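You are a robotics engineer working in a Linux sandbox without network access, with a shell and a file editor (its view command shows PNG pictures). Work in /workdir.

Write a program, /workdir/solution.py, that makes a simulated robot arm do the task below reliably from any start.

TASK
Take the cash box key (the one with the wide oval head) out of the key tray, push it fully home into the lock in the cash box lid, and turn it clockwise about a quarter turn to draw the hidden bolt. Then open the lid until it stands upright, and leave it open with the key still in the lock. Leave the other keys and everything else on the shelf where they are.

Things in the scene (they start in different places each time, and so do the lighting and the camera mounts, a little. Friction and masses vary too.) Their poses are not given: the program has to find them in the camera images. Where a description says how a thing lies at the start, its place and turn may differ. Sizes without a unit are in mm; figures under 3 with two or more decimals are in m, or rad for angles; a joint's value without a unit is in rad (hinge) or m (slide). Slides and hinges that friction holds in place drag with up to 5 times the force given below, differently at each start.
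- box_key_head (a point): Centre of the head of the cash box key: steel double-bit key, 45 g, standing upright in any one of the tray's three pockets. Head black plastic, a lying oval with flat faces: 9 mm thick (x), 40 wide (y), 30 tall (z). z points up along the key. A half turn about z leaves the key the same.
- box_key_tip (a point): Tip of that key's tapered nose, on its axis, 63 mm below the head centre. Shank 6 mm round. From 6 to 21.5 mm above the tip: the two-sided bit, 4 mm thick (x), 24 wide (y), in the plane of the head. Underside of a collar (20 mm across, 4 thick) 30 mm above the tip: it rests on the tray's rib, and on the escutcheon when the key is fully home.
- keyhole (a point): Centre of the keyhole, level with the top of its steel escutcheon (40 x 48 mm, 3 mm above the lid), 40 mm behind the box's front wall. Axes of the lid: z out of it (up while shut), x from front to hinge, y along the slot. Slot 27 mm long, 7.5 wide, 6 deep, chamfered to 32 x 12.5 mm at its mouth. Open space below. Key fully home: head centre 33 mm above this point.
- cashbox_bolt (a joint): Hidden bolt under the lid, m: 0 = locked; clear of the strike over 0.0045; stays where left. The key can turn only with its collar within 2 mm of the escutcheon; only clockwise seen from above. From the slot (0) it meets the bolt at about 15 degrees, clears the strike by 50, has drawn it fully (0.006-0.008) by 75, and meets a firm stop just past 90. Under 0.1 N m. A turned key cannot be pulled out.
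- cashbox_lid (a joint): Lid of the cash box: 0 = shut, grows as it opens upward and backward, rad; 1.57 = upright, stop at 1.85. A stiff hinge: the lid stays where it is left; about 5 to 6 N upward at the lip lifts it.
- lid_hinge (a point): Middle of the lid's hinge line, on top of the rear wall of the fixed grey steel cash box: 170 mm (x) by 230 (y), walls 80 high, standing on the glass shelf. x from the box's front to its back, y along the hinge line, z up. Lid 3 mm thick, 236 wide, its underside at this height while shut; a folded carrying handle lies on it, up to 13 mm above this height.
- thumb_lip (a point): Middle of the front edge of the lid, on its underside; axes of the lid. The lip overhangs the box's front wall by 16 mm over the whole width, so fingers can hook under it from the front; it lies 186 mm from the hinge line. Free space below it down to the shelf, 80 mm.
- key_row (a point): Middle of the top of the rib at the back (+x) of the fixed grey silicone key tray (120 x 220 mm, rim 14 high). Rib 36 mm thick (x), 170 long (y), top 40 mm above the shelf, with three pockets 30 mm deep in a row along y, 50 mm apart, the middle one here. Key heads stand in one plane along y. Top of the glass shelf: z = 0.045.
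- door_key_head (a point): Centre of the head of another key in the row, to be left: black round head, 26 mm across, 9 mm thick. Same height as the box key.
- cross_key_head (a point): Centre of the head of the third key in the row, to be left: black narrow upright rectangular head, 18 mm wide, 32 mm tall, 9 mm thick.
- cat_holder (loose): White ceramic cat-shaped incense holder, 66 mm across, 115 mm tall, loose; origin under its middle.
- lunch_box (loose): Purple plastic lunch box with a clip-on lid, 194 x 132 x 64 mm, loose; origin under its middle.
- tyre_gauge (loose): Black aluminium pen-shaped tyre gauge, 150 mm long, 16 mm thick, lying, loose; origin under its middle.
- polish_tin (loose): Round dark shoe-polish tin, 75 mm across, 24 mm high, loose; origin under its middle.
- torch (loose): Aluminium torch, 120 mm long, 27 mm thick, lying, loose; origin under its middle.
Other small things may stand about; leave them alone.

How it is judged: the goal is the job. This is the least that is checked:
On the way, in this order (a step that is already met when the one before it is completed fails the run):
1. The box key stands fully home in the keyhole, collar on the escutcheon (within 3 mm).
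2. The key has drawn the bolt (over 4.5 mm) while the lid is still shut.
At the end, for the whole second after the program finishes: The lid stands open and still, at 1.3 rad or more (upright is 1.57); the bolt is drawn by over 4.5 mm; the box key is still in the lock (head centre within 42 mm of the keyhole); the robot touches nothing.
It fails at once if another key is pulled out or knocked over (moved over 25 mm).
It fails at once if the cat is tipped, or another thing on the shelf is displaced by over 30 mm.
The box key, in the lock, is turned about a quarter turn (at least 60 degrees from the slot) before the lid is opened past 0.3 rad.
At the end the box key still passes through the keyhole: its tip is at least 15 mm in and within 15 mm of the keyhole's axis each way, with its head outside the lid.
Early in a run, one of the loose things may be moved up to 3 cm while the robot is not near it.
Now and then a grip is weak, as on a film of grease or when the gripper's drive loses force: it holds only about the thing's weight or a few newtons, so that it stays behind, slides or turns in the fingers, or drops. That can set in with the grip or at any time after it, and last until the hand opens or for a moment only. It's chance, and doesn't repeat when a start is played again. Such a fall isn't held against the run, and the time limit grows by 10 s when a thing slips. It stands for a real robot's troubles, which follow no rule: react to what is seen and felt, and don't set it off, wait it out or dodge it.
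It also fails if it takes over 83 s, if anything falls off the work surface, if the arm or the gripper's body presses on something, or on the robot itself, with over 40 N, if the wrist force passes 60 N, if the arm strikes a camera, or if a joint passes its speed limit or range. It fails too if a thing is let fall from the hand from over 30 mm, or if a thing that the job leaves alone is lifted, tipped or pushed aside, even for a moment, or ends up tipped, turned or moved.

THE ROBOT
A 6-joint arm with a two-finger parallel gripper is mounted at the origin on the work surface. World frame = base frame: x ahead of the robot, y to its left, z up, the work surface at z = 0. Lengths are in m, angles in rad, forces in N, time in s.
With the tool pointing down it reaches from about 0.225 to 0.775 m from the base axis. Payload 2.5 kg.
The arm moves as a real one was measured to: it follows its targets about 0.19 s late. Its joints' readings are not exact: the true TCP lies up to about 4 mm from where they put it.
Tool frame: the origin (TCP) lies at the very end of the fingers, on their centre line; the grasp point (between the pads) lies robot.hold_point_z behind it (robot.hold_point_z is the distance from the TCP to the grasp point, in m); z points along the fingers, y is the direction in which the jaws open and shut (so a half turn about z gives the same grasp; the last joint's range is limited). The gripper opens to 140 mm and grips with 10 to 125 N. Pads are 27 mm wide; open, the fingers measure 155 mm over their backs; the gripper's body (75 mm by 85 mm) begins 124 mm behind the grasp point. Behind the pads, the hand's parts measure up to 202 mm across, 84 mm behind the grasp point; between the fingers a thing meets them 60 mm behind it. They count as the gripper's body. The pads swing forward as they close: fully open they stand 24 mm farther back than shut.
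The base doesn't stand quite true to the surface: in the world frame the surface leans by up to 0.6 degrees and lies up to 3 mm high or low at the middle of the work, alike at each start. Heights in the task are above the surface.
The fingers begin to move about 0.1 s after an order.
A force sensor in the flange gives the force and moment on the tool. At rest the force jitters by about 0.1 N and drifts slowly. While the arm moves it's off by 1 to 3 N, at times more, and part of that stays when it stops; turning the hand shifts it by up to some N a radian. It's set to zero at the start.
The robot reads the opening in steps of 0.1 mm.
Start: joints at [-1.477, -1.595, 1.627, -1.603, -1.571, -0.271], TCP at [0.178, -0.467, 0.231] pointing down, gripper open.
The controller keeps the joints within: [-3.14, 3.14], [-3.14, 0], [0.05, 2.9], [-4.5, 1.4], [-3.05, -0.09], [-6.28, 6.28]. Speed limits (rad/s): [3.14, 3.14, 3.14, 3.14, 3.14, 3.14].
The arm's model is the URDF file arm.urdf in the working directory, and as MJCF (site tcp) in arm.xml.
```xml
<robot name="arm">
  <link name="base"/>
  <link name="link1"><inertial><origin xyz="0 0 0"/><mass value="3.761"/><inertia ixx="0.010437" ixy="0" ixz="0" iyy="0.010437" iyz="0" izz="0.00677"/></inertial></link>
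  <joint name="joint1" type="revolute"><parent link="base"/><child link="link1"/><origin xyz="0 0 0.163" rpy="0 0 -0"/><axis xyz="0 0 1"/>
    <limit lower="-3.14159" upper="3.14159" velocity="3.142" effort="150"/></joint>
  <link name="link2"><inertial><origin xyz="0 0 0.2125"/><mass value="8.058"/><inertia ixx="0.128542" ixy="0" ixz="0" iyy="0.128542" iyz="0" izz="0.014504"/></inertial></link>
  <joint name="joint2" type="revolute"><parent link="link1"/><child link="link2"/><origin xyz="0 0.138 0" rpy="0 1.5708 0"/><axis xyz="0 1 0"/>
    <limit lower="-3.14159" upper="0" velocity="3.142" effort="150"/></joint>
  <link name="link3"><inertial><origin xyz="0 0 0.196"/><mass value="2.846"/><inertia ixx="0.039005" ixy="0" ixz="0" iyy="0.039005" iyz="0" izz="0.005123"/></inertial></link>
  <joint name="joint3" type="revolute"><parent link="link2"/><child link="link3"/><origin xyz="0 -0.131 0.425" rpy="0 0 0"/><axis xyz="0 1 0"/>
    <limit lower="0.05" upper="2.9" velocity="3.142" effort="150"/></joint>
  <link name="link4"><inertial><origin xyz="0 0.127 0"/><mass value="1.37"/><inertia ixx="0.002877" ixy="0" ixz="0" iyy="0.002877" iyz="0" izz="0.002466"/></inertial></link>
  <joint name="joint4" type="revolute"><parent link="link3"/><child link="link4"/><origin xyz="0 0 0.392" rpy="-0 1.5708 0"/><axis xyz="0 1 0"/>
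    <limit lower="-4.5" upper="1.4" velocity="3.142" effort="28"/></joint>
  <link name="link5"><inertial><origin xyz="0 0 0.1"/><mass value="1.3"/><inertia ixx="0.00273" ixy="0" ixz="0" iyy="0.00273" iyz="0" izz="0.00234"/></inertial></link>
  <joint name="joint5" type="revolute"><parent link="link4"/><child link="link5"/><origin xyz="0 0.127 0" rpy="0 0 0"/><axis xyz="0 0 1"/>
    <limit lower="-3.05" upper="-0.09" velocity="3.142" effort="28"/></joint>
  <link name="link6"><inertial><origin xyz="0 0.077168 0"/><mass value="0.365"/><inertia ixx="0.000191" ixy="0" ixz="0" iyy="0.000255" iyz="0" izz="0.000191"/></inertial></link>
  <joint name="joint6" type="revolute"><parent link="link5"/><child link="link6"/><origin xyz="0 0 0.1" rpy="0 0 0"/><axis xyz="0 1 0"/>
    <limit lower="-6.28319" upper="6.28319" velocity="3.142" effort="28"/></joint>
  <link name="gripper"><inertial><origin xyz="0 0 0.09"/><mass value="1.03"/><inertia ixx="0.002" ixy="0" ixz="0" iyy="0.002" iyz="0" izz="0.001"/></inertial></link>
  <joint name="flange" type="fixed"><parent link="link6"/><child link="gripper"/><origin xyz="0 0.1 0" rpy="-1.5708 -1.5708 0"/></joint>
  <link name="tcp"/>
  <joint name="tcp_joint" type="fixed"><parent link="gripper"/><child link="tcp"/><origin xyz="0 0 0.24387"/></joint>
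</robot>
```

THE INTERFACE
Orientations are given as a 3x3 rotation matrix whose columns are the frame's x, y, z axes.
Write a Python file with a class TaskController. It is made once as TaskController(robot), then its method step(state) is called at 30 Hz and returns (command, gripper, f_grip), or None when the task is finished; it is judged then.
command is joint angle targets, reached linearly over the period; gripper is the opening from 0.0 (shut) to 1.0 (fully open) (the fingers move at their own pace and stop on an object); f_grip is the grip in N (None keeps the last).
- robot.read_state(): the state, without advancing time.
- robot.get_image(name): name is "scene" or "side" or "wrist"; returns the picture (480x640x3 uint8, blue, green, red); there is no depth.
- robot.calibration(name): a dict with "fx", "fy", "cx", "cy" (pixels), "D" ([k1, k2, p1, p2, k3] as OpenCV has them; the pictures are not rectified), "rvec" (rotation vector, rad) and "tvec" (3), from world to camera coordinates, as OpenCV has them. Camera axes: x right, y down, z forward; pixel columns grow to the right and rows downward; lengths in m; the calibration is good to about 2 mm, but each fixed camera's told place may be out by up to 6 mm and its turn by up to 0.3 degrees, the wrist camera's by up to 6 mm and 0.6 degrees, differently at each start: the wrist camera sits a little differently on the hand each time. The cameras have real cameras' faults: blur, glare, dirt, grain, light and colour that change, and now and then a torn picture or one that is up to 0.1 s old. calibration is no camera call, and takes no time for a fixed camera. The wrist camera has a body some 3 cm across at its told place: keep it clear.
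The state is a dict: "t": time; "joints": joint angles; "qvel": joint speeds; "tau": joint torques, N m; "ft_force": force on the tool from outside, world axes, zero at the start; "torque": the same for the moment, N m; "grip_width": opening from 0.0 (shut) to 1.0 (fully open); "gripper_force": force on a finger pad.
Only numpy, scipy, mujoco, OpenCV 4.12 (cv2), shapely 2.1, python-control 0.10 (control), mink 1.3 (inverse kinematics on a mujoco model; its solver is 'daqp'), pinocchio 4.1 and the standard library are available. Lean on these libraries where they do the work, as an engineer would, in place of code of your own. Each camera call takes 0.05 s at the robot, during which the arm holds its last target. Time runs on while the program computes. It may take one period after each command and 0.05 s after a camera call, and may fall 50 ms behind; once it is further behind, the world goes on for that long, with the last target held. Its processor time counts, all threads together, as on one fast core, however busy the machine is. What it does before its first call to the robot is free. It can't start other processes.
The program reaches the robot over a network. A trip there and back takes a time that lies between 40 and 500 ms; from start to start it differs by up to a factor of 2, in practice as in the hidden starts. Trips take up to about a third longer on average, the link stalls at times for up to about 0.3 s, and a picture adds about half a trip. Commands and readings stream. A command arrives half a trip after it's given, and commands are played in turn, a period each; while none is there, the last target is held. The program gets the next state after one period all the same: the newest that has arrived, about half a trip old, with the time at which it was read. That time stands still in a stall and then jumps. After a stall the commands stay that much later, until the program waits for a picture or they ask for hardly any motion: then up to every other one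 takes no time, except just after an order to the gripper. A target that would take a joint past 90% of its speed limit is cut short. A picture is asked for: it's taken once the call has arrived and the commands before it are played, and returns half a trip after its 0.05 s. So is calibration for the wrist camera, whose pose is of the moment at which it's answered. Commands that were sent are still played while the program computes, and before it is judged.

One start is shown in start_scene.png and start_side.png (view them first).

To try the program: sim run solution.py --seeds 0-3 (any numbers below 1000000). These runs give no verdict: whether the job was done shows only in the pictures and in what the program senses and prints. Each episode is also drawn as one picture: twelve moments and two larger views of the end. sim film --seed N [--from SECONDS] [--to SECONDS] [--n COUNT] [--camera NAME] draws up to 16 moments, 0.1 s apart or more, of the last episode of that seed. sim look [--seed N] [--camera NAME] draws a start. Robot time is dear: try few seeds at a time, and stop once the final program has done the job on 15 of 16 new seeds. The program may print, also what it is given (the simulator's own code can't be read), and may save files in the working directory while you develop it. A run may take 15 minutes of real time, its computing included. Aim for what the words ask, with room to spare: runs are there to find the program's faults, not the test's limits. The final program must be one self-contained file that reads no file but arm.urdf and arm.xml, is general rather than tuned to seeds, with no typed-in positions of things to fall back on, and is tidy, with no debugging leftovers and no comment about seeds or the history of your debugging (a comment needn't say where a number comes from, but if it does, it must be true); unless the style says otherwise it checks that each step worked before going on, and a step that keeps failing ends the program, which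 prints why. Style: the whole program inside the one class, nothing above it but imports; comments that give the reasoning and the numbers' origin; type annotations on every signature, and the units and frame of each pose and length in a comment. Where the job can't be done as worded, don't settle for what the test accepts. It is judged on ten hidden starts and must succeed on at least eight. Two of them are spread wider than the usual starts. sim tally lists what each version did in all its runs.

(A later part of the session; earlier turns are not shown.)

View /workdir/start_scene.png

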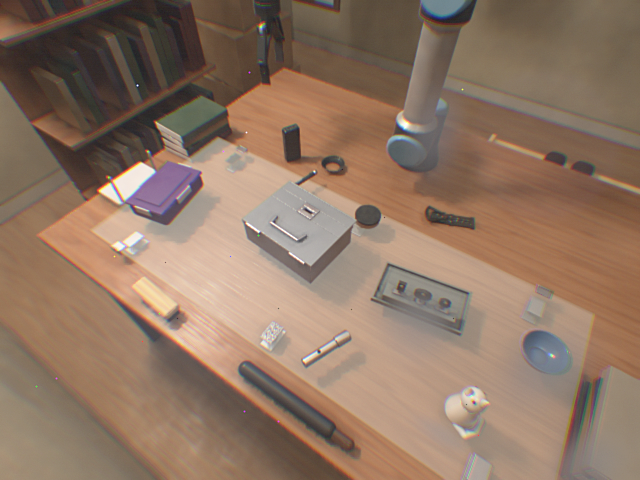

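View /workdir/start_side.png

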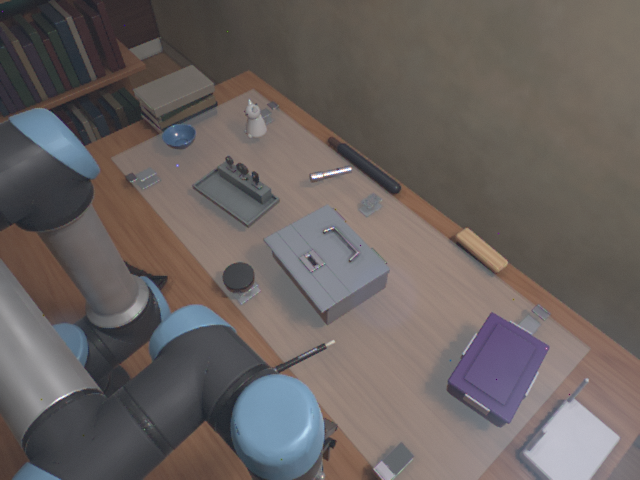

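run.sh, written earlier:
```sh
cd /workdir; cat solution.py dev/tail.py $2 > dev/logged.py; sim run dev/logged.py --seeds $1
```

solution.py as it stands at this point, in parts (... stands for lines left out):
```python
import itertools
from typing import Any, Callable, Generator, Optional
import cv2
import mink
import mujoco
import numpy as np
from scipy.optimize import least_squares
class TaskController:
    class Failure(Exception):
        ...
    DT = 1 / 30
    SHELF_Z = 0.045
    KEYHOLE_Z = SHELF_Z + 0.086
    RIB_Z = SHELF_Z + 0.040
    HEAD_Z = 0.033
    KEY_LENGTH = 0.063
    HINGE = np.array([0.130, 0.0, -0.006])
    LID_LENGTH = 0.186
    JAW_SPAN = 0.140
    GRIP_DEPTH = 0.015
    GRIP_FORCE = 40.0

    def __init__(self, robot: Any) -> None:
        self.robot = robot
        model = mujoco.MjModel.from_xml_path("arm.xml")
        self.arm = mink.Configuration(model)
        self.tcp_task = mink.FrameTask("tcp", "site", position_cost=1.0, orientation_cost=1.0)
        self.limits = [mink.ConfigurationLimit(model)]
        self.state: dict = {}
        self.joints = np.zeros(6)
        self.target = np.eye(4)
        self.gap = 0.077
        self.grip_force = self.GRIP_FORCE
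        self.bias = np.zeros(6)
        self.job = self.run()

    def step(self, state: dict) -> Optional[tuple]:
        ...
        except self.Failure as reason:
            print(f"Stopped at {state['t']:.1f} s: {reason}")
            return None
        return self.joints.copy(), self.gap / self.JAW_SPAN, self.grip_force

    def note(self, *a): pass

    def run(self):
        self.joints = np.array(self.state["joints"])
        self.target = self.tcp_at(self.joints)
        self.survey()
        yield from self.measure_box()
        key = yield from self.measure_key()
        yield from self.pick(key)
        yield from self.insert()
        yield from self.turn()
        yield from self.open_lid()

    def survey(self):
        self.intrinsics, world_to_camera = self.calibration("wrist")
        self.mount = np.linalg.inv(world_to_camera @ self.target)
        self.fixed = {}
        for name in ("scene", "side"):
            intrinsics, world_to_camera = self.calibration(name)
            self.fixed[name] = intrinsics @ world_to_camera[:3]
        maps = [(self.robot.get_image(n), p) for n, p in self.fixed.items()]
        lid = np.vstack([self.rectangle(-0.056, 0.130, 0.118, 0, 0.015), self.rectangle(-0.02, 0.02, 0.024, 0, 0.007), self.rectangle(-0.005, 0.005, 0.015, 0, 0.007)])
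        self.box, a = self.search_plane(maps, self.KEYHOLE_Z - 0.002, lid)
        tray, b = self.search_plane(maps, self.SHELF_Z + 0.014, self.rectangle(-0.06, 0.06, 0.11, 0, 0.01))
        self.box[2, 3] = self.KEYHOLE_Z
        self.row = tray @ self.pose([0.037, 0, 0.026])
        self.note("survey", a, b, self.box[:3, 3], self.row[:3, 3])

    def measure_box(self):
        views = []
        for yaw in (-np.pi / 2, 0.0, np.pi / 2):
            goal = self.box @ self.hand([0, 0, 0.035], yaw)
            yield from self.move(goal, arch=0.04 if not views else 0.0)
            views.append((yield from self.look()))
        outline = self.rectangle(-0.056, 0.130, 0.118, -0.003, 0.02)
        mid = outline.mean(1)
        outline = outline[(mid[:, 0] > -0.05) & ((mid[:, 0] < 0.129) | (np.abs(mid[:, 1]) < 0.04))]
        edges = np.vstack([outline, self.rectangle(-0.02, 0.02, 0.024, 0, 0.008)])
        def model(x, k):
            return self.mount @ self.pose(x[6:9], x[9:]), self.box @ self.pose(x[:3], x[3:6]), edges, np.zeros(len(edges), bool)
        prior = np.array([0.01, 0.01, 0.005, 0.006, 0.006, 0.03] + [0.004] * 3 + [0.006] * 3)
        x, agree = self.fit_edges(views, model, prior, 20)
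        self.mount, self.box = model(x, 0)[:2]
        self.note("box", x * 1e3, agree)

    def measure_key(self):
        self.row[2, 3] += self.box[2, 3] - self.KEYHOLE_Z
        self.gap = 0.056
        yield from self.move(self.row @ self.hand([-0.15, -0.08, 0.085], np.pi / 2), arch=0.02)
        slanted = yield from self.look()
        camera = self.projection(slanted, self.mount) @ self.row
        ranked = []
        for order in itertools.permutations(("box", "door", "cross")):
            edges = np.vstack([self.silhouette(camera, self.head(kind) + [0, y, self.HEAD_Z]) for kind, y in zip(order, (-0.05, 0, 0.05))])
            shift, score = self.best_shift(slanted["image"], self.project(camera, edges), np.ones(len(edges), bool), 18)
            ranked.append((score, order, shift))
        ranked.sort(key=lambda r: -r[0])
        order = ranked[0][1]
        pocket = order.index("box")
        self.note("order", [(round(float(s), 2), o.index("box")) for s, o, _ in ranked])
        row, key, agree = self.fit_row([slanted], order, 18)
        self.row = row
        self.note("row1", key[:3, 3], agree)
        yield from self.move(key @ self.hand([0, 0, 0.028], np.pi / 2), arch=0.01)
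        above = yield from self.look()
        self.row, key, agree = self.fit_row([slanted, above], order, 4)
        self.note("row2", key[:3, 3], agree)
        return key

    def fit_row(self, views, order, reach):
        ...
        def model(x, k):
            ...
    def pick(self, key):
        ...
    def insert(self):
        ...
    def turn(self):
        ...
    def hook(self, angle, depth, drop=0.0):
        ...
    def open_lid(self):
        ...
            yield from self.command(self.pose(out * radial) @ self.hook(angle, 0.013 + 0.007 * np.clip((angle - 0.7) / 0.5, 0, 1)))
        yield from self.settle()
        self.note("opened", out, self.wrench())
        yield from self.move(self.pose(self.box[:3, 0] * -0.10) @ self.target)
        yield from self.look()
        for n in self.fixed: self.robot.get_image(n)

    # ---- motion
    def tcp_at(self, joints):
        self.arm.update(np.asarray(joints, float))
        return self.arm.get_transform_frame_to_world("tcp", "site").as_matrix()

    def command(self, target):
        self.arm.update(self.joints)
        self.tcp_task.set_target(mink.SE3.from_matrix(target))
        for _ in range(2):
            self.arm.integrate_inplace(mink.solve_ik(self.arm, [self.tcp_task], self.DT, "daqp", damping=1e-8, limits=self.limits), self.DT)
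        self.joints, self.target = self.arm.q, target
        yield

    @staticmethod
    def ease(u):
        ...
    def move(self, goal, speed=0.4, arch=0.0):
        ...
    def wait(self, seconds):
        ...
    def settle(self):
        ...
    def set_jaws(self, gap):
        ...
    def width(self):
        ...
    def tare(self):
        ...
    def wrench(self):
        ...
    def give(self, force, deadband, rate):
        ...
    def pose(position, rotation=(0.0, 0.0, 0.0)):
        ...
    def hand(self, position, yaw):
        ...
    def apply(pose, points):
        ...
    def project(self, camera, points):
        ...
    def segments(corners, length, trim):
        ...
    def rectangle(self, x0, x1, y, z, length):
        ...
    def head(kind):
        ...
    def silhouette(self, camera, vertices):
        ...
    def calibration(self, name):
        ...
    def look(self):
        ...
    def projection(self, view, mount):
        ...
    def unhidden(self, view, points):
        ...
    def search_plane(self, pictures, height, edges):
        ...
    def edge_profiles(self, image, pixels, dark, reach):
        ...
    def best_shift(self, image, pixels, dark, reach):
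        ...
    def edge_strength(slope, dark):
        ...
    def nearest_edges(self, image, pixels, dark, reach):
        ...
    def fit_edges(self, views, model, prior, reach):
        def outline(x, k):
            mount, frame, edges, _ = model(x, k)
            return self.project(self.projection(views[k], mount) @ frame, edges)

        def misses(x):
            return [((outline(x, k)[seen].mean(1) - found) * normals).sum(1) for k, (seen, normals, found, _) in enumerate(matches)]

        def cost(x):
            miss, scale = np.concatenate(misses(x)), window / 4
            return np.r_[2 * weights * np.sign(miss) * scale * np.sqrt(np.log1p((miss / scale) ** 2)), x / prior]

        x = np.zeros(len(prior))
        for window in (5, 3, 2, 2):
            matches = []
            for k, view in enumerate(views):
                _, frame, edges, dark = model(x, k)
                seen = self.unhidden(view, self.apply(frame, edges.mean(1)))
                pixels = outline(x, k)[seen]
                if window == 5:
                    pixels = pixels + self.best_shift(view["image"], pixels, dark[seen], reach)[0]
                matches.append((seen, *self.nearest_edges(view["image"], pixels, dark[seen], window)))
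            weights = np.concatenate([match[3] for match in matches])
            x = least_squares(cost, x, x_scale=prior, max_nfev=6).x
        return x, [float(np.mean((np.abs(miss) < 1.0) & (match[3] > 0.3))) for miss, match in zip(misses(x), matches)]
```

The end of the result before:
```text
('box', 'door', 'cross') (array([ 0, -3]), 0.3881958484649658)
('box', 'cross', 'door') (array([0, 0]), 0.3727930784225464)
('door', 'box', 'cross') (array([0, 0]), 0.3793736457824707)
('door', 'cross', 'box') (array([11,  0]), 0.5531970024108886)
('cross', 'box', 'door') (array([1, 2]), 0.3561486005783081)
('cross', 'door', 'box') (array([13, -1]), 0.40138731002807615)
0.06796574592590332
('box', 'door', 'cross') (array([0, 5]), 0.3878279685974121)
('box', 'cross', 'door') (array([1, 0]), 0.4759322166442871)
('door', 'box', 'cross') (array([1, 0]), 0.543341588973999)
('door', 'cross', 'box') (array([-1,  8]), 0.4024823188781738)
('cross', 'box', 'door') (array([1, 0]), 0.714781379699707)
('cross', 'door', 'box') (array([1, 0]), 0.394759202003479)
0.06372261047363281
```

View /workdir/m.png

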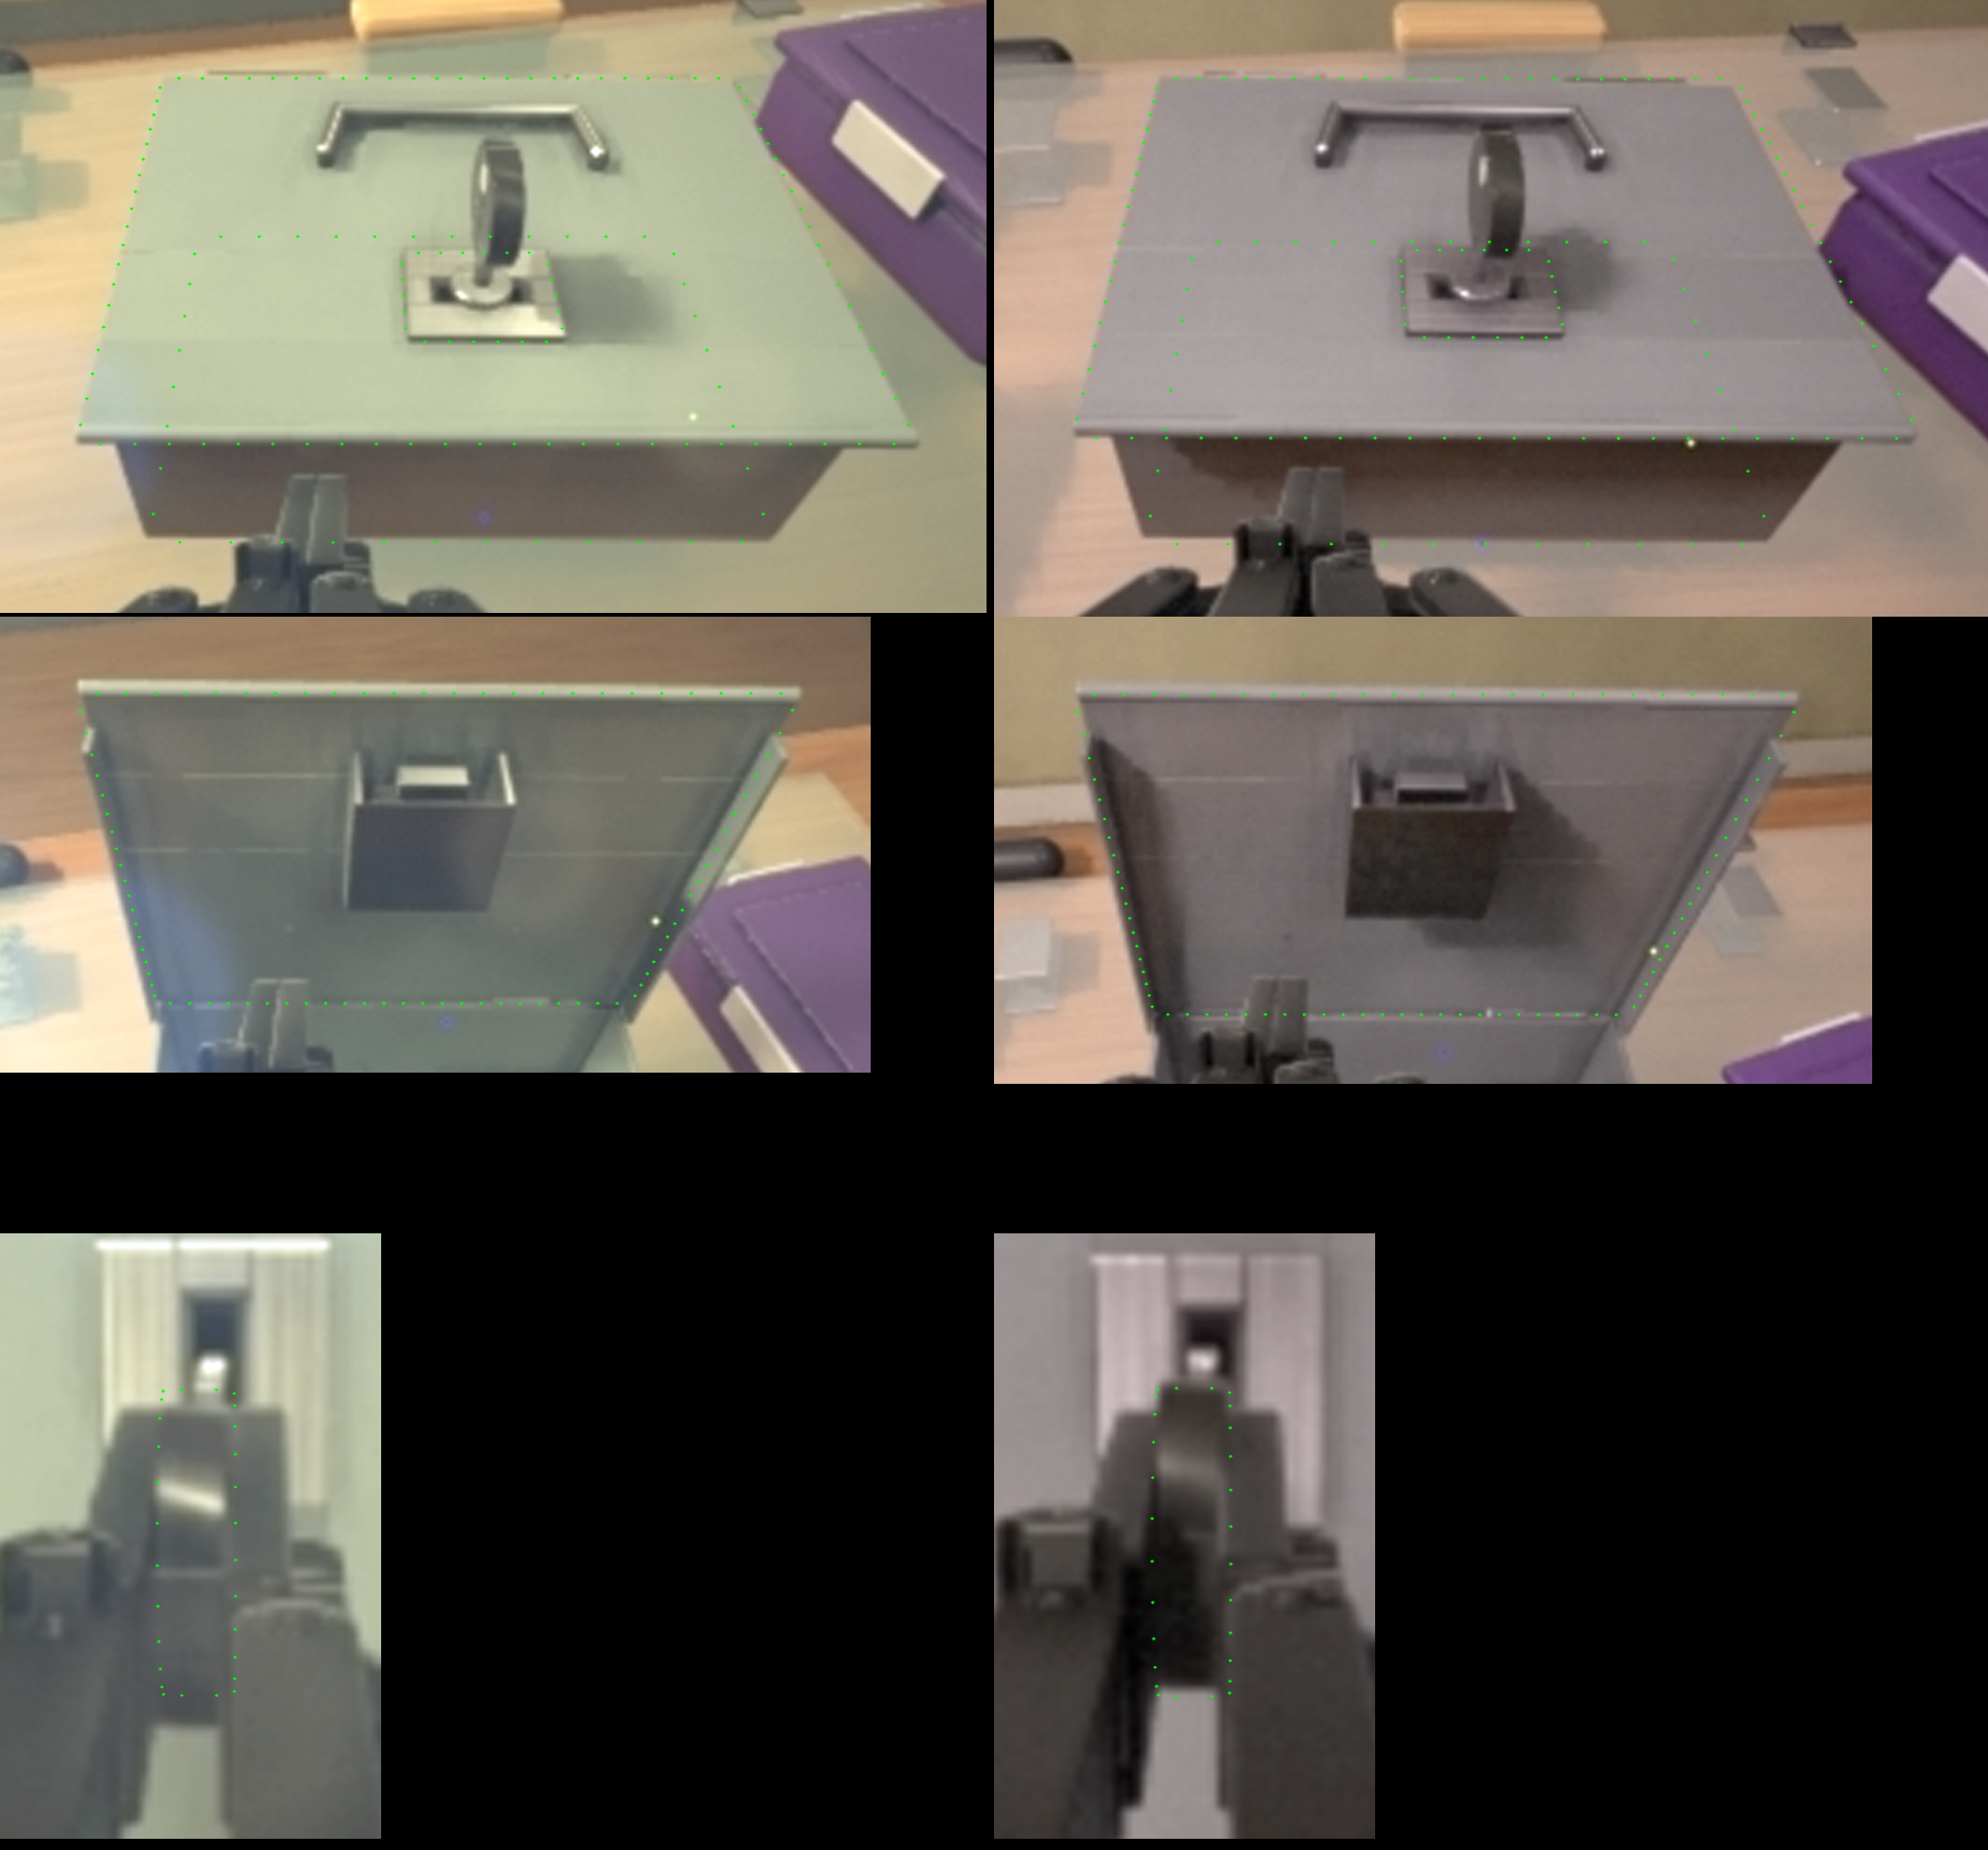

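```bash
cd /workdir; python - <<'E'
s=open('solution.py').read()
a=s.index('    def run(self)');b=s.index('    def survey')
s=s[:a]+'''    def run(self):
        self.joints = np.array(self.state["joints"])
        self.target = self.tcp_at(self.joints)
        self.survey()
        yield from self.measure_box()
        gripped = yield from self.bring_key_home()
        yield from self.unlock(gripped)
        yield from self.open_lid()
        print(f"Done at {self.state['t']:.1f} s: key turned in the lock, lid upright.")

    def bring_key_home(self):
        lost = None
        for _ in range(4):
            if lost is not None and np.linalg.norm((lost - self.box[:3, 3])[:2]) < 0.015:
                if (yield from self.key_in_lock()) is not None:
                    return False
            key = None
            if lost is None or np.linalg.norm((lost - self.row[:3, 3])[:2]) < 0.075:
                key = yield from self.key_in_tray()
            try:
                if key is None:
                    raise self.Failure("the box key is not in the tray")
                yield from self.take_from_tray(key)
                return (yield from self.insert())
            except self.Slipped:
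                lost = self.tcp_at(self.state["joints"])[:3, 3]
                print(f"The key slipped from the fingers at {self.state['t']:.1f} s.")
                self.holding, self.gap = False, self.LOOK_GAP
        raise self.Failure("the key keeps slipping from the fingers")

'''+s[b:]
s=s.replace('''    DT = 1''','''    class Slipped(Exception):
        """The key has left the fingers."""

    LOOK_GAP = 0.056
    DT = 1''').replace("GRIP_FORCE = 40.0","GRIP_FORCE = 25.0").replace("        self.job = ","        self.holding = False\n        self.job = ")
s=s.replace('''        self.note("box", x * 1e3, agree)
''','''        self.note("box", x * 1e3, [np.nanmean(a).round(2) for a in agree])
        self.row[2, 3] += self.box[2, 3] - self.KEYHOLE_Z
''')
s=s.replace('''        return x, [float(np.mean((np.abs(miss) < 1.0) & (match[3] > 0.3))) for miss, match in zip(misses(x), matches)]''','''        agree = []
        for miss, (seen, _, _, weight) in zip(misses(x), matches):
            agree.append(np.full(len(seen), np.nan))
            agree[-1][seen] = (np.abs(miss) < 1.0) & (weight > 0.3)
        return x, agree''')
s=s.replace('''    def command(self, target):
''','''    def command(self, target):
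        if self.holding and self.width() < 0.003:
            raise self.Slipped
''')
a=s.index('    def measure_key');b=s.index('    # ---- motion')
s=s[:a]+'''    def key_in_tray(self):
        self.gap = self.LOOK_GAP
        for attempt in range(2):
            yield from self.move(self.row @ self.hand([-0.15 + 0.03 * attempt, -0.08, 0.085], np.pi / 2), arch=0.02)
            slanted = yield from self.look()
            camera = self.projection(slanted, self.mount) @ self.row
            scores = {}
            for order in itertools.permutations(("box", "door", "cross")):
                edges = np.vstack([self.silhouette(camera, self.head(kind) + centre) for kind, centre in zip(order, self.POCKETS)])
                scores[order] = self.best_shift(slanted["image"], self.project(camera, edges), np.ones(len(edges), bool), 20)[1]
            order = max(scores, key=scores.get)
            rival = max(score for other, score in scores.items() if other.index("box") != order.index("box"))
            row, key, agree = self.fit_row([slanted], self.row, order, 20)
            self.note("row1", order, scores[order], rival, key[:3, 3], agree)
            if scores[order] < 1.15 * rival or agree < 0.5:
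                continue
            yield from self.move(key @ self.hand([0, 0, 0.028], np.pi / 2), arch=0.01)
            above = yield from self.look()
            row, key, agree = self.fit_row([slanted, above], row, order, 5)
            self.note("row2", key[:3, 3], agree)
            if agree > 0.4:
                self.row = row
                return key
        return None

    POCKETS = np.array([[0, y, 0.033] for y in (-0.05, 0, 0.05)])

    def fit_row(self, views, row, order, reach):
        rib = self.rectangle(-0.018, 0.018, 0.085, 0, 0.012)
        heads = [[self.silhouette(self.projection(v, self.mount) @ row, self.head(kind) + c) for kind, c in zip(order, self.POCKETS)] for v in views]
        def model(x, k):
            edges = np.vstack([rib] + [h + [*x[4 + 2 * j:6 + 2 * j], 0] for j, h in enumerate(heads[k])])
            return self.mount, row @ self.pose(x[:3], [0, 0, x[3]]), edges, np.arange(len(edges)) >= len(rib)
        x, agree = self.fit_edges(views, model, np.array([0.01, 0.01, 0.003, 0.03] + [0.0005] * 6), reach)
        self.note("rowx", x * 1e3)
        fitted = model(x, 0)[1]
        j = order.index("box")
        share = min(np.nanmean(np.split(a[len(rib):], np.cumsum([len(h) for h in hs]))[j]) for a, hs in zip(agree, heads))
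        return fitted, fitted @ self.pose(self.POCKETS[j] + [*x[4 + 2 * j:6 + 2 * j], 0]), share

    def grip(self, key, force):
        self.gap = 0.030
        yield from self.move(key @ self.hand([0, 0, -self.GRIP_DEPTH], np.pi / 2), speed=0.08)
        yield from self.settle()
        self.tare()
        self.grip_force = force
        yield from self.set_jaws(0.0)
        self.note("closed", self.width(), self.state["gripper_force"], self.wrench())
        self.holding = True

    def release(self):
        self.holding = False
        yield from self.set_jaws(self.LOOK_GAP)

    def take_from_tray(self, key):
        yield from self.grip(key, self.GRIP_FORCE)
        yield from self.move(self.pose([0, 0, 0.095]) @ self.target, speed=0.12)

    def sag_in_hand(self, view):
        camera = self.intrinsics @ np.linalg.inv(self.mount)[:3] @ np.linalg.inv(self.hand([0, 0, -self.GRIP_DEPTH], np.pi / 2))
        sags = np.arange(-0.010, 0.0305, 0.001)
        scores = []
        for sag in sags:
            edges = self.silhouette(camera, self.head("box") - [0, 0, sag])
            ends = edges[np.abs(edges[:, 1, 0] - edges[:, 0, 0]) > 0.003]
            strength = self.edge_profiles(view["image"], self.project(camera, ends), np.ones(len(ends), bool), 1)[2][:, 2]
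            scores.append(np.mean(np.sqrt(strength)))
        self.note("sag", sags[np.argmax(scores)], max(scores), np.array(scores[::4]).round(2))
        return float(sags[np.argmax(scores)])

    def insert(self):
        yield from self.move(self.box @ self.hand([0.03, 0, self.KEY_LENGTH - self.GRIP_DEPTH + 0.035], np.pi / 2), arch=0.01)
        sag = self.sag_in_hand((yield from self.look()))
        home = self.box @ self.hand([0, 0, self.HEAD_Z - self.GRIP_DEPTH + (sag if sag > 0.004 else 0)], np.pi / 2)
        height = yield from self.push_into_slot(home)
        if abs(height) < 0.003 and sag <= 0.004:
            return True
        yield from self.release()
        return False

    def push_into_slot(self, home):
        for dx, dy in ((0, 0), (0, 0.005), (0, -0.005), (0.003, 0), (-0.003, 0)):
            aim = self.pose(self.box[:3, :3] @ [dx, dy, 0]) @ home
            yield from self.move(self.pose(0.035 * self.box[:3, 2]) @ aim, speed=0.1)
            yield from self.settle()
            height = yield from self.press(aim, 0.035)
            if height < 0.012:
                return height
            yield from self.move(self.pose((0.037 - height) * self.box[:3, 2]) @ self.target, speed=0.05)
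        raise self.Failure("the key does not go into the slot")

    def press(self, home, height):
        self.tare()
        self.note("press")
        up, slide = self.box[:3, 2], np.zeros(3)
        while height > -0.005 and self.wrench()[2] < 4.0:
            height -= np.interp(height, [0.003, 0.006], [0.003, 0.010]) * self.DT
            slide[:2] += self.give(self.wrench()[:2], 1.5, 0.0005)
            yield from self.command(self.pose(slide + height * up) @ home)
        height = float((self.tcp_at(self.state["joints"])[:3, 3] - home[:3, 3]) @ up)
        self.note("home", height, slide, self.wrench())
        return height

    def key_in_lock(self, yaw=None):
        self.gap = self.LOOK_GAP
        if yaw is None:
            yaw = np.arctan2(*(self.box[:3, :3].T @ self.target[:3, 0])[1::-1])
        clear = self.box[2, 3] + self.HEAD_Z + 0.03 - self.target[2, 3]
        if clear > 0:
            yield from self.move(self.pose([0, 0, clear]) @ self.target, speed=0.12)
        for attempt in range(2):
            goal = self.box @ self.hand([0.03 * attempt, 0, self.HEAD_Z + 0.03], yaw)
            if np.abs(goal - self.target).max() > 0.005:
                yield from self.move(goal)
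            view = yield from self.look()
            camera = self.projection(view, self.mount)
            scores = []
            turns = np.radians(np.arange(-10, 101, 5))
            for turn in turns:
                frame = self.box @ self.pose([0, 0, self.HEAD_Z], [0, 0, -turn])
                edges = self.silhouette(camera @ frame, self.head("box"))
                scores.append(self.best_shift(view["image"], self.project(camera @ frame, edges), np.ones(len(edges), bool), 3)[1])
            turn = turns[np.argmax(scores)]
            frame = self.box @ self.pose([0, 0, self.HEAD_Z], [0, 0, -turn])
            edges = self.silhouette(camera @ frame, self.head("box"))
            def model(x, k):
                return self.mount, frame @ self.pose([x[0], x[1], 0], [0, 0, x[2]]), edges, np.ones(len(edges), bool)
            x, agree = self.fit_edges([view], model, np.array([0.002, 0.002, 0.05]), 3)
            self.note("lock", np.degrees(turn - x[2]), x * 1e3, max(scores), min(scores), np.nanmean(agree[0]))
            if np.nanmean(agree[0]) > 0.55 and max(scores) > 0.35:
                return model(x, 0)[1], float(turn - x[2])
        return None

    def unlock(self, gripped):
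        turn = 0.0
        for _ in range(4):
            if gripped:
                try:
                    yield from self.twist(np.radians(88) - turn)
                except self.Slipped:
                    pass
                yield from self.release()
            seen = yield from self.key_in_lock()
            if seen is None:
                raise self.Failure("the key is not standing in the lock")
            key, turn = seen
            if turn > np.radians(78):
                return
            yield from self.move(key @ self.hand([0, 0, 0.028], np.pi / 2))
            yield from self.grip(key, self.GRIP_FORCE)
            try:
                yield from self.press(self.target.copy(), 0.0)
            except self.Slipped:
                pass
            gripped = True
        raise self.Failure("the key does not turn")

    def twist(self, angle):
        self.grip_force = 60.0
        start, slide = self.target.copy(), np.zeros(3)
        n = int((0.7 + 1.2 * angle) / self.DT)
        for i in range(1, n + 12):
            if abs(self.wrench()[5]) > 1.2:
                break
            slide += self.give(self.wrench()[:3] - [0, 0, 5], 2.5, 0.0002)
            yield from self.command(self.pose(slide) @ start @ self.pose([0, 0, 0], [0, 0, angle * self.ease(min(i / n, 1))]))
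        self.note("turned", slide, self.wrench(), self.width(), self.state["gripper_force"])

    def hook(self, angle, depth, rise=0.0):
        tilt = np.radians(50)
        slope = max(angle, np.pi / 2 - tilt)
        lip = self.HINGE + self.LID_LENGTH * np.array([-np.cos(angle), 0, np.sin(angle)])
        corner = lip + depth * np.array([np.cos(slope), 0, -np.sin(slope)]) + [0, 0.06, rise]
        return self.box @ self.pose(corner, [0, -tilt, 0]) @ self.hand([0, 0, 0], 0) @ self.pose([-0.0135, 0, 0])

    def open_lid(self):
        self.gap, self.grip_force = 0.0, 60.0
        angle = 0.0
        for _ in range(3):
            yield from self.move(self.hook(angle, -0.03, 0.04))
            yield from self.move(self.hook(angle, -0.008, -0.004))
            yield from self.settle()
            yield from self.lift_lid(angle)
            yield from self.move(self.pose(self.box[:3, :3] @ [-0.08, 0, 0.0]) @ self.target)
            angle = yield from self.lid_angle()
            if angle > 1.45:
                return
        raise self.Failure("the lid does not open")

    def lift_lid(self, start):
        self.tare()
        self.note("hook")
        depth, rise = 0.015, -0.004
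        yield from self.move(self.hook(start, depth, rise), speed=0.04)
        while rise < 0.012 and self.wrench()[2] > -3.0:
            rise += 0.008 * self.DT
            yield from self.command(self.hook(start, depth, rise))
        touch = self.tcp_at(self.state["joints"])[2, 3] - self.hook(start, depth)[2, 3]
        self.note("lift", touch, rise, self.wrench())
        start += (rise - touch) / self.LID_LENGTH
        n = int((1 + 3 * (np.pi / 2 - start)) / self.DT)
        out, peak = 0.0, 0.0
        for i in range(1, n + 1):
            angle = start + (np.pi / 2 - start) * self.ease(i / n)
            force = self.wrench()[:3]
            peak = max(peak, np.linalg.norm(force))
            if np.linalg.norm(force) > 45:
                raise self.Failure("the lid resists")
            radial = self.box[:3, :3] @ [-np.cos(angle), 0, np.sin(angle)]
            out += self.give(force @ radial, 4.0, 0.0003)
            yield from self.command(self.pose(out * radial) @ self.hook(angle, depth + np.interp(angle, [0.8, 1.3], [0, 0.007]), touch))
        yield from self.settle()
        self.note("opened", out, peak, self.wrench())

    def lid_angle(self):
        view = yield from self.look()
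        camera = self.projection(view, self.mount) @ self.box
        outline = self.rectangle(-self.LID_LENGTH, 0, 0.118, 0.0015, 0.02)
        outline = outline[outline.mean(1)[:, 0] < -0.04]
        angles = np.arange(0, 1.86, 0.03)
        scores = []
        for angle in angles:
            edges = self.apply(self.pose(self.HINGE, [0, angle, 0]), outline)
            edges = edges[self.unhidden(view, self.apply(self.box, edges.mean(1)))]
            scores.append(self.best_shift(view["image"], self.project(camera, edges), np.zeros(len(edges), bool), 3)[1] * len(edges) / len(outline))
        self.note("lid", angles[np.argmax(scores)], np.array(scores[::-4]).round(2), max(scores))
        return float(angles[np.argmax(scores)])

'''+s[b:]
open('solution.py','w').write(s)
E
bash dev/run.sh 2,10-12
```

```text
seed 2: ran (42.06 s, 0.49 s of it while the program computed)
  peaks (forces smoothed over 0.04 s; joint_speed as a share of its limit): {'wrist_N': 15.82, 'joint_speed': 0.75}
  printed:
    Traceback (most recent call last):
      File "/workdir/dev/logged.py", line 582, in step
        try: o=super().step(st)
               ~~~~~~~~~~~~^^^^
      File "/workdir/dev/logged.py", line 49, in step
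        next(self.job)
        ~~~~^^^^^^^^^^
      File "/workdir/dev/logged.py", line 66, in run
        yield from self.open_lid()
      File "/workdir/dev/logged.py", line 306, in open_lid
        angle = yield from self.lid_angle()
                ^^^^^^^^^^^^^^^^^^^^^^^^^^^
      File "/workdir/dev/logged.py", line 346, in lid_angle
        scores.append(self.best_shift(view["image"], self.project(camera, edges), np.zeros(len(edges), bool), 3)[1] * len(edges) / len(outline))
                      ~~~~~~~~~~~~~~~^^^^^^^^^^^^^^^^^^^^^^^^^^^^^^^^^^^^^^^^^^^^^^^^^^^^^^^^^^^^^^^^^^^^^^^^^^^
      File "/workdir/dev/logged.py", line 520, in best_shift
        return np.array(place) - reach, peak / len(pixels)
                                        ~~~~~^~~~~~~~~~~~~
    ZeroDivisionError: float division by zero
    0.0 survey 0.6331 0.6885 [ 0.549 -0.183  0.131] [0.5103 0.2478 0.085 ]
    7.9 box [ -5.4083 -10.4644  -2.3693   1.66     0.0321  -9.6285  -1.0027  -4.7548  -2.6235   1.514   -0.8025  -0.3018] [np.float64(0.97), np.float64(0.95), np.float64(0.97)]
    10.7 rowx [ -2.4867 -12.7084   2.5259 -18.4142   0.3082  -0.6275   0.4388   0.0341   0.3464   0.2041]
    10.7 row1 ('door', 'cross', 'box') 0.6698 0.3931 [0.5256 0.282  0.1182] 1.0
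    12.5 rowx [-1.9211 -0.1159  3.846  -0.1488  0.2863 -0.2064  0.1489  0.2877  0.1537  0.1688]
    12.5 row2 [0.5236 0.2828 0.122 ] 0.8214
    14.5 closed 0.008 26.7114 [ 0.0779  0.6145  0.9572 -0.0009 -0.0717 -0.0106]
    18.6 sag 0.004 0.4666568 [0.04 0.08 0.11 0.3  0.37 0.16 0.18 0.19 0.   0.05 0.  ]
    20.0 press
    23.8 home 0.003 [0. 0. 0.] [-1.6161  0.3006  4.8154  0.1474  0.2228 -0.005 ]
    26.7 turned [-0.0015  0.0002  0.0013] [-3.751   0.5981  4.3429  0.7152  1.9403 -0.0065] 0.0065 62.7577
    28.6 lock 88.9949 [ 0.2376  0.2275 17.5421] 0.7967 0.2236 1.0
    30.5 hook
    32.9 lift 0.003 0.0075 [ 0.6708 -0.1126 -4.2224  0.1561  0.7771 -0.0282]
    39.2 opened 0.0002 10.7418 [-4.3192  3.0932  3.6619  0.3393 -0.0631  0.4465]
    Traceback (most recent call last):
      File "/workdir/dev/logged.py", line 582, in step
        try: o=super().step(st)
               ~~~~~~~~~~~~^^^^
      File "/workdir/dev/logged.py", line 49, in step
        next(self.job)
        ~~~~^^^^^^^^^^
      File "/workdir/dev/logged.py", line 66, in run
        yield from self.open_lid()
      File "/workdir/dev/logged.py", line 306, in open_lid
        angle = yield from self.lid_angle()
                ^^^^^^^^^^^^^^^^^^^^^^^^^^^
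      File "/workdir/dev/logged.py", line 346, in lid_angle
        scores.append(self.best_shift(view["image"], self.project(camera, edges), np.zeros(len(edges), bool), 3)[1] * len(edges) / len(outline))
                      ~~~~~~~~~~~~~~~^^^^^^^^^^^^^^^^^^^^^^^^^^^^^^^^^^^^^^^^^^^^^^^^^^^^^^^^^^^^^^^^^^^^^^^^^^^
      File "/workdir/dev/logged.py", line 520, in best_shift
        return np.array(place) - reach, peak / len(pixels)
                                        ~~~~~^~~~~~~~~~~~~
    ZeroDivisionError: float division by zero
    
    log 76406
seed 10: ran (43.5 s, 0.5 s of it while the program computed)
  peaks (forces smoothed over 0.04 s; joint_speed as a share of its limit): {'wrist_N': 12.68, 'joint_speed': 0.73}
  printed:
    Traceback (most recent call last):
      File "/workdir/dev/logged.py", line 582, in step
        try: o=super().step(st)
               ~~~~~~~~~~~~^^^^
      File "/workdir/dev/logged.py", line 49, in step
        next(self.job)
        ~~~~^^^^^^^^^^
      File "/workdir/dev/logged.py", line 66, in run
        yield from self.open_lid()
      File "/workdir/dev/logged.py", line 306, in open_lid
        angle = yield from self.lid_angle()
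                ^^^^^^^^^^^^^^^^^^^^^^^^^^^
      File "/workdir/dev/logged.py", line 346, in lid_angle
        scores.append(self.best_shift(view["image"], self.project(camera, edges), np.zeros(len(edges), bool), 3)[1] * len(edges) / len(outline))
                      ~~~~~~~~~~~~~~~^^^^^^^^^^^^^^^^^^^^^^^^^^^^^^^^^^^^^^^^^^^^^^^^^^^^^^^^^^^^^^^^^^^^^^^^^^^
      File "/workdir/dev/logged.py", line 520, in best_shift
        return np.array(place) - reach, peak / len(pixels)
                                        ~~~~~^~~~~~~~~~~~~
    ZeroDivisionError: float division by zero
    0.0 survey 0.5794 0.6329 [ 0.51  -0.21   0.131] [0.5254 0.2284 0.085 ]
    7.9 box [-1.852  -6.5666 -2.6413  3.2278 -0.1477 -5.9321  3.1012 -4.008  -2.6333 -0.8179  4.4884  0.3389] [np.float64(0.97), np.float64(1.0), np.float64(0.97)]
    10.2 rowx [ -5.4355 -13.7089   0.6966 -40.138    0.1045  -0.3855   0.4658   0.0307   0.4405   0.061 ]
    10.2 row1 ('door', 'box', 'cross') 0.5882 0.4045 [0.5229 0.2141 0.1161] 1.0
    12.1 rowx [-1.1387  0.02    2.195  -1.2784  0.2305 -0.2649  0.506  -0.1636  0.2626 -0.2322]
    12.1 row2 [0.5219 0.2138 0.1183] 0.8214
    14.2 closed 0.0081 26.7664 [ 0.2502  0.3067  1.1395  0.0473 -0.0737  0.0089]
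    18.0 sag 0.001 0.52423906 [0.16 0.26 0.47 0.47 0.14 0.05 0.09 0.01 0.15 0.1  0.17]
    19.2 press
    24.0 home 0.0 [0. 0. 0.] [-1.1286  0.769   4.9344  0.1407  0.248  -0.025 ]
    26.9 turned [-0.0011  0.      0.0011] [-4.4906 -0.282   5.5034  0.0929  0.7168  0.0456] 0.0068 63.0548
    29.3 lock 89.3052 [ 0.2584 -0.2746 12.127 ] 0.7465 0.1784 0.9643
    31.2 hook
    33.7 lift 0.0046 0.0083 [ 0.8716 -0.7107 -3.3895  0.1067  0.4866  0.0177]
    40.6 opened 0.0003 11.8544 [-6.3163 -0.1583  4.0823 -0.1734 -0.1182 -0.2103]
    Traceback (most recent call last):
      File "/workdir/dev/logged.py", line 582, in step
        try: o=super().step(st)
               ~~~~~~~~~~~~^^^^
      File "/workdir/dev/logged.py", line 49, in step
        next(self.job)
        ~~~~^^^^^^^^^^
      File "/workdir/dev/logged.py", line 66, in run
        yield from self.open_lid()
      File "/workdir/dev/logged.py", line 306, in open_lid
        angle = yield from self.lid_angle()
                ^^^^^^^^^^^^^^^^^^^^^^^^^^^
      File "/workdir/dev/logged.py", line 346, in lid_angle
        scores.append(self.best_shift(view["image"], self.project(camera, edges), np.zeros(len(edges), bool), 3)[1] * len(edges) / len(outline))
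                      ~~~~~~~~~~~~~~~^^^^^^^^^^^^^^^^^^^^^^^^^^^^^^^^^^^^^^^^^^^^^^^^^^^^^^^^^^^^^^^^^^^^^^^^^^^
      File "/workdir/dev/logged.py", line 520, in best_shift
        return np.array(place) - reach, peak / len(pixels)
                                        ~~~~~^~~~~~~~~~~~~
    ZeroDivisionError: float division by zero
    
    log 76906
seed 11: ran (44.17 s, 0.51 s of it while the program computed)
  peaks (forces smoothed over 0.04 s; joint_speed as a share of its limit): {'wrist_N': 14.45, 'joint_speed': 0.73}
  printed:
    Traceback (most recent call last):
      File "/workdir/dev/logged.py", line 582, in step
        try: o=super().step(st)
               ~~~~~~~~~~~~^^^^
      File "/workdir/dev/logged.py", line 49, in step
        next(self.job)
        ~~~~^^^^^^^^^^
      File "/workdir/dev/logged.py", line 66, in run
        yield from self.open_lid()
      File "/workdir/dev/logged.py", line 306, in open_lid
        angle = yield from self.lid_angle()
                ^^^^^^^^^^^^^^^^^^^^^^^^^^^
      File "/workdir/dev/logged.py", line 346, in lid_angle
        scores.append(self.best_shift(view["image"], self.project(camera, edges), np.zeros(len(edges), bool), 3)[1] * len(edges) / len(outline))
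                      ~~~~~~~~~~~~~~~^^^^^^^^^^^^^^^^^^^^^^^^^^^^^^^^^^^^^^^^^^^^^^^^^^^^^^^^^^^^^^^^^^^^^^^^^^^
      File "/workdir/dev/logged.py", line 520, in best_shift
        return np.array(place) - reach, peak / len(pixels)
                                        ~~~~~^~~~~~~~~~~~~
    ZeroDivisionError: float division by zero
    0.0 survey 0.5823 0.8487 [ 0.498 -0.255  0.131] [0.4917 0.2976 0.085 ]
    8.1 box [ -2.9582  -0.26    -2.3438   1.4948   2.3872 -34.7913  -1.5089  -4.9578  -2.6518   0.8568  -4.3719  -2.0491] [np.float64(1.0), np.float64(1.0), np.float64(1.0)]
    11.3 rowx [  3.3977   0.2638   1.2183 -18.6991   0.5766  -0.4726   0.5376  -0.1342   0.2843   0.1838]
    11.3 row1 ('box', 'cross', 'door') 0.7746 0.4729 [0.4708 0.2519 0.1169] 1.0
    13.3 rowx [-1.55   -0.0598  2.8664 -2.5746  0.4974  0.1007  0.5856 -0.3181  0.1528 -0.1443]
    13.3 row2 [0.4695 0.2532 0.1197] 0.8571
    15.3 closed 0.0081 26.6254 [ 0.2435 -0.0764  1.4847 -0.0255 -0.0672  0.0022]
    19.6 sag 0.004 0.5701394 [0.15 0.18 0.26 0.55 0.44 0.22 0.19 0.22 0.14 0.26 0.13]
    20.9 press
    25.5 home 0.0006 [0. 0. 0.] [-0.664  -0.6038  4.0391  0.1958  0.2363  0.013 ]
    28.5 turned [-0.0012  0.      0.0013] [-4.8136  0.3605  5.6379  0.7922  1.7637  0.0414] 0.0067 62.7757
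    30.6 lock 88.5982 [ 0.1436  0.4821 24.4653] 0.7841 0.1824 0.9643
    32.5 hook
    35.0 lift 0.0044 0.008 [ 0.8664 -0.0446 -6.8828  0.3001  1.5739 -0.0998]
    41.3 opened 0.0005 11.0192 [-5.4907  1.2064  4.1698 -0.0086  0.0904 -0.0235]
    Traceback (most recent call last):
      File "/workdir/dev/logged.py", line 582, in step
        try: o=super().step(st)
               ~~~~~~~~~~~~^^^^
      File "/workdir/dev/logged.py", line 49, in step
        next(self.job)
        ~~~~^^^^^^^^^^
      File "/workdir/dev/logged.py", line 66, in run
        yield from self.open_lid()
      File "/workdir/dev/logged.py", line 306, in open_lid
        angle = yield from self.lid_angle()
                ^^^^^^^^^^^^^^^^^^^^^^^^^^^
      File "/workdir/dev/logged.py", line 346, in lid_angle
        scores.append(self.best_shift(view["image"], self.project(camera, edges), np.zeros(len(edges), bool), 3)[1] * len(edges) / len(outline))
                      ~~~~~~~~~~~~~~~^^^^^^^^^^^^^^^^^^^^^^^^^^^^^^^^^^^^^^^^^^^^^^^^^^^^^^^^^^^^^^^^^^^^^^^^^^^
      File "/workdir/dev/logged.py", line 520, in best_shift
        return np.array(place) - reach, peak / len(pixels)
                                        ~~~~~^~~~~~~~~~~~~
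    ZeroDivisionError: float division by zero
    
    log 27594
seed 12: stopped at 29.71 s: the arm or the gripper's body pressed on something with over 40 N (29.71 s, 0.54 s of it while the program computed)
  peaks (forces smoothed over 0.04 s; joint_speed as a share of its limit): {'wrist_N': 13.03, 'joint_speed': 0.71}
  printed:
    0.0 survey 0.5249 0.5481 [ 0.513 -0.105  0.131] [0.5799 0.2284 0.085 ]
    8.0 box [-0.6625 -6.455   1.2436  5.2453  0.6262  0.244  -0.3395  0.1441  0.8474 -0.4334  5.4363  1.2817] [np.float64(1.0), np.float64(1.0), np.float64(1.0)]
    10.0 rowx [ 1.3343 -7.0427 -0.5978 -2.0748  0.3342 -0.2743  0.4968 -0.3564  0.4519  0.3094]
    10.0 row1 ('cross', 'box', 'door') 0.7854 0.4918 [0.5812 0.2209 0.1186] 1.0
    11.8 rowx [-1.8704 -0.042   3.8267  0.4434  0.1346 -0.5775  0.2548 -0.2881 -0.057   0.1173]
    11.8 row2 [0.5791 0.2211 0.1225] 0.7857
    13.9 closed 0.008 26.8425 [ 0.129   0.0955  1.0106 -0.0026 -0.0841  0.0099]
    17.3 sag 0.002 0.5896856 [0.15 0.18 0.29 0.59 0.28 0.14 0.1  0.17 0.32 0.27 0.18]
    18.6 press
    23.0 home 0.0011 [0. 0. 0.] [-0.7065  0.486   4.0437  0.0809  0.2059 -0.0006]
    25.9 turned [-0.0011  0.      0.0011] [-5.248   1.1727  5.999   0.3377  1.314   0.0277] 0.0065 62.7947
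    27.9 lock 88.3074 [ 0.4771 -0.499  29.5412] 0.7909 0.2195 1.0
seed 2 drawn, picture: /workdir/pics/film_17_2.png
seed 10 drawn, picture: /workdir/pics/film_17_10.png
seed 11 drawn, picture: /workdir/pics/film_17_11.png
seed 12 drawn, picture: /workdir/pics/film_17_12.png
4 run
```

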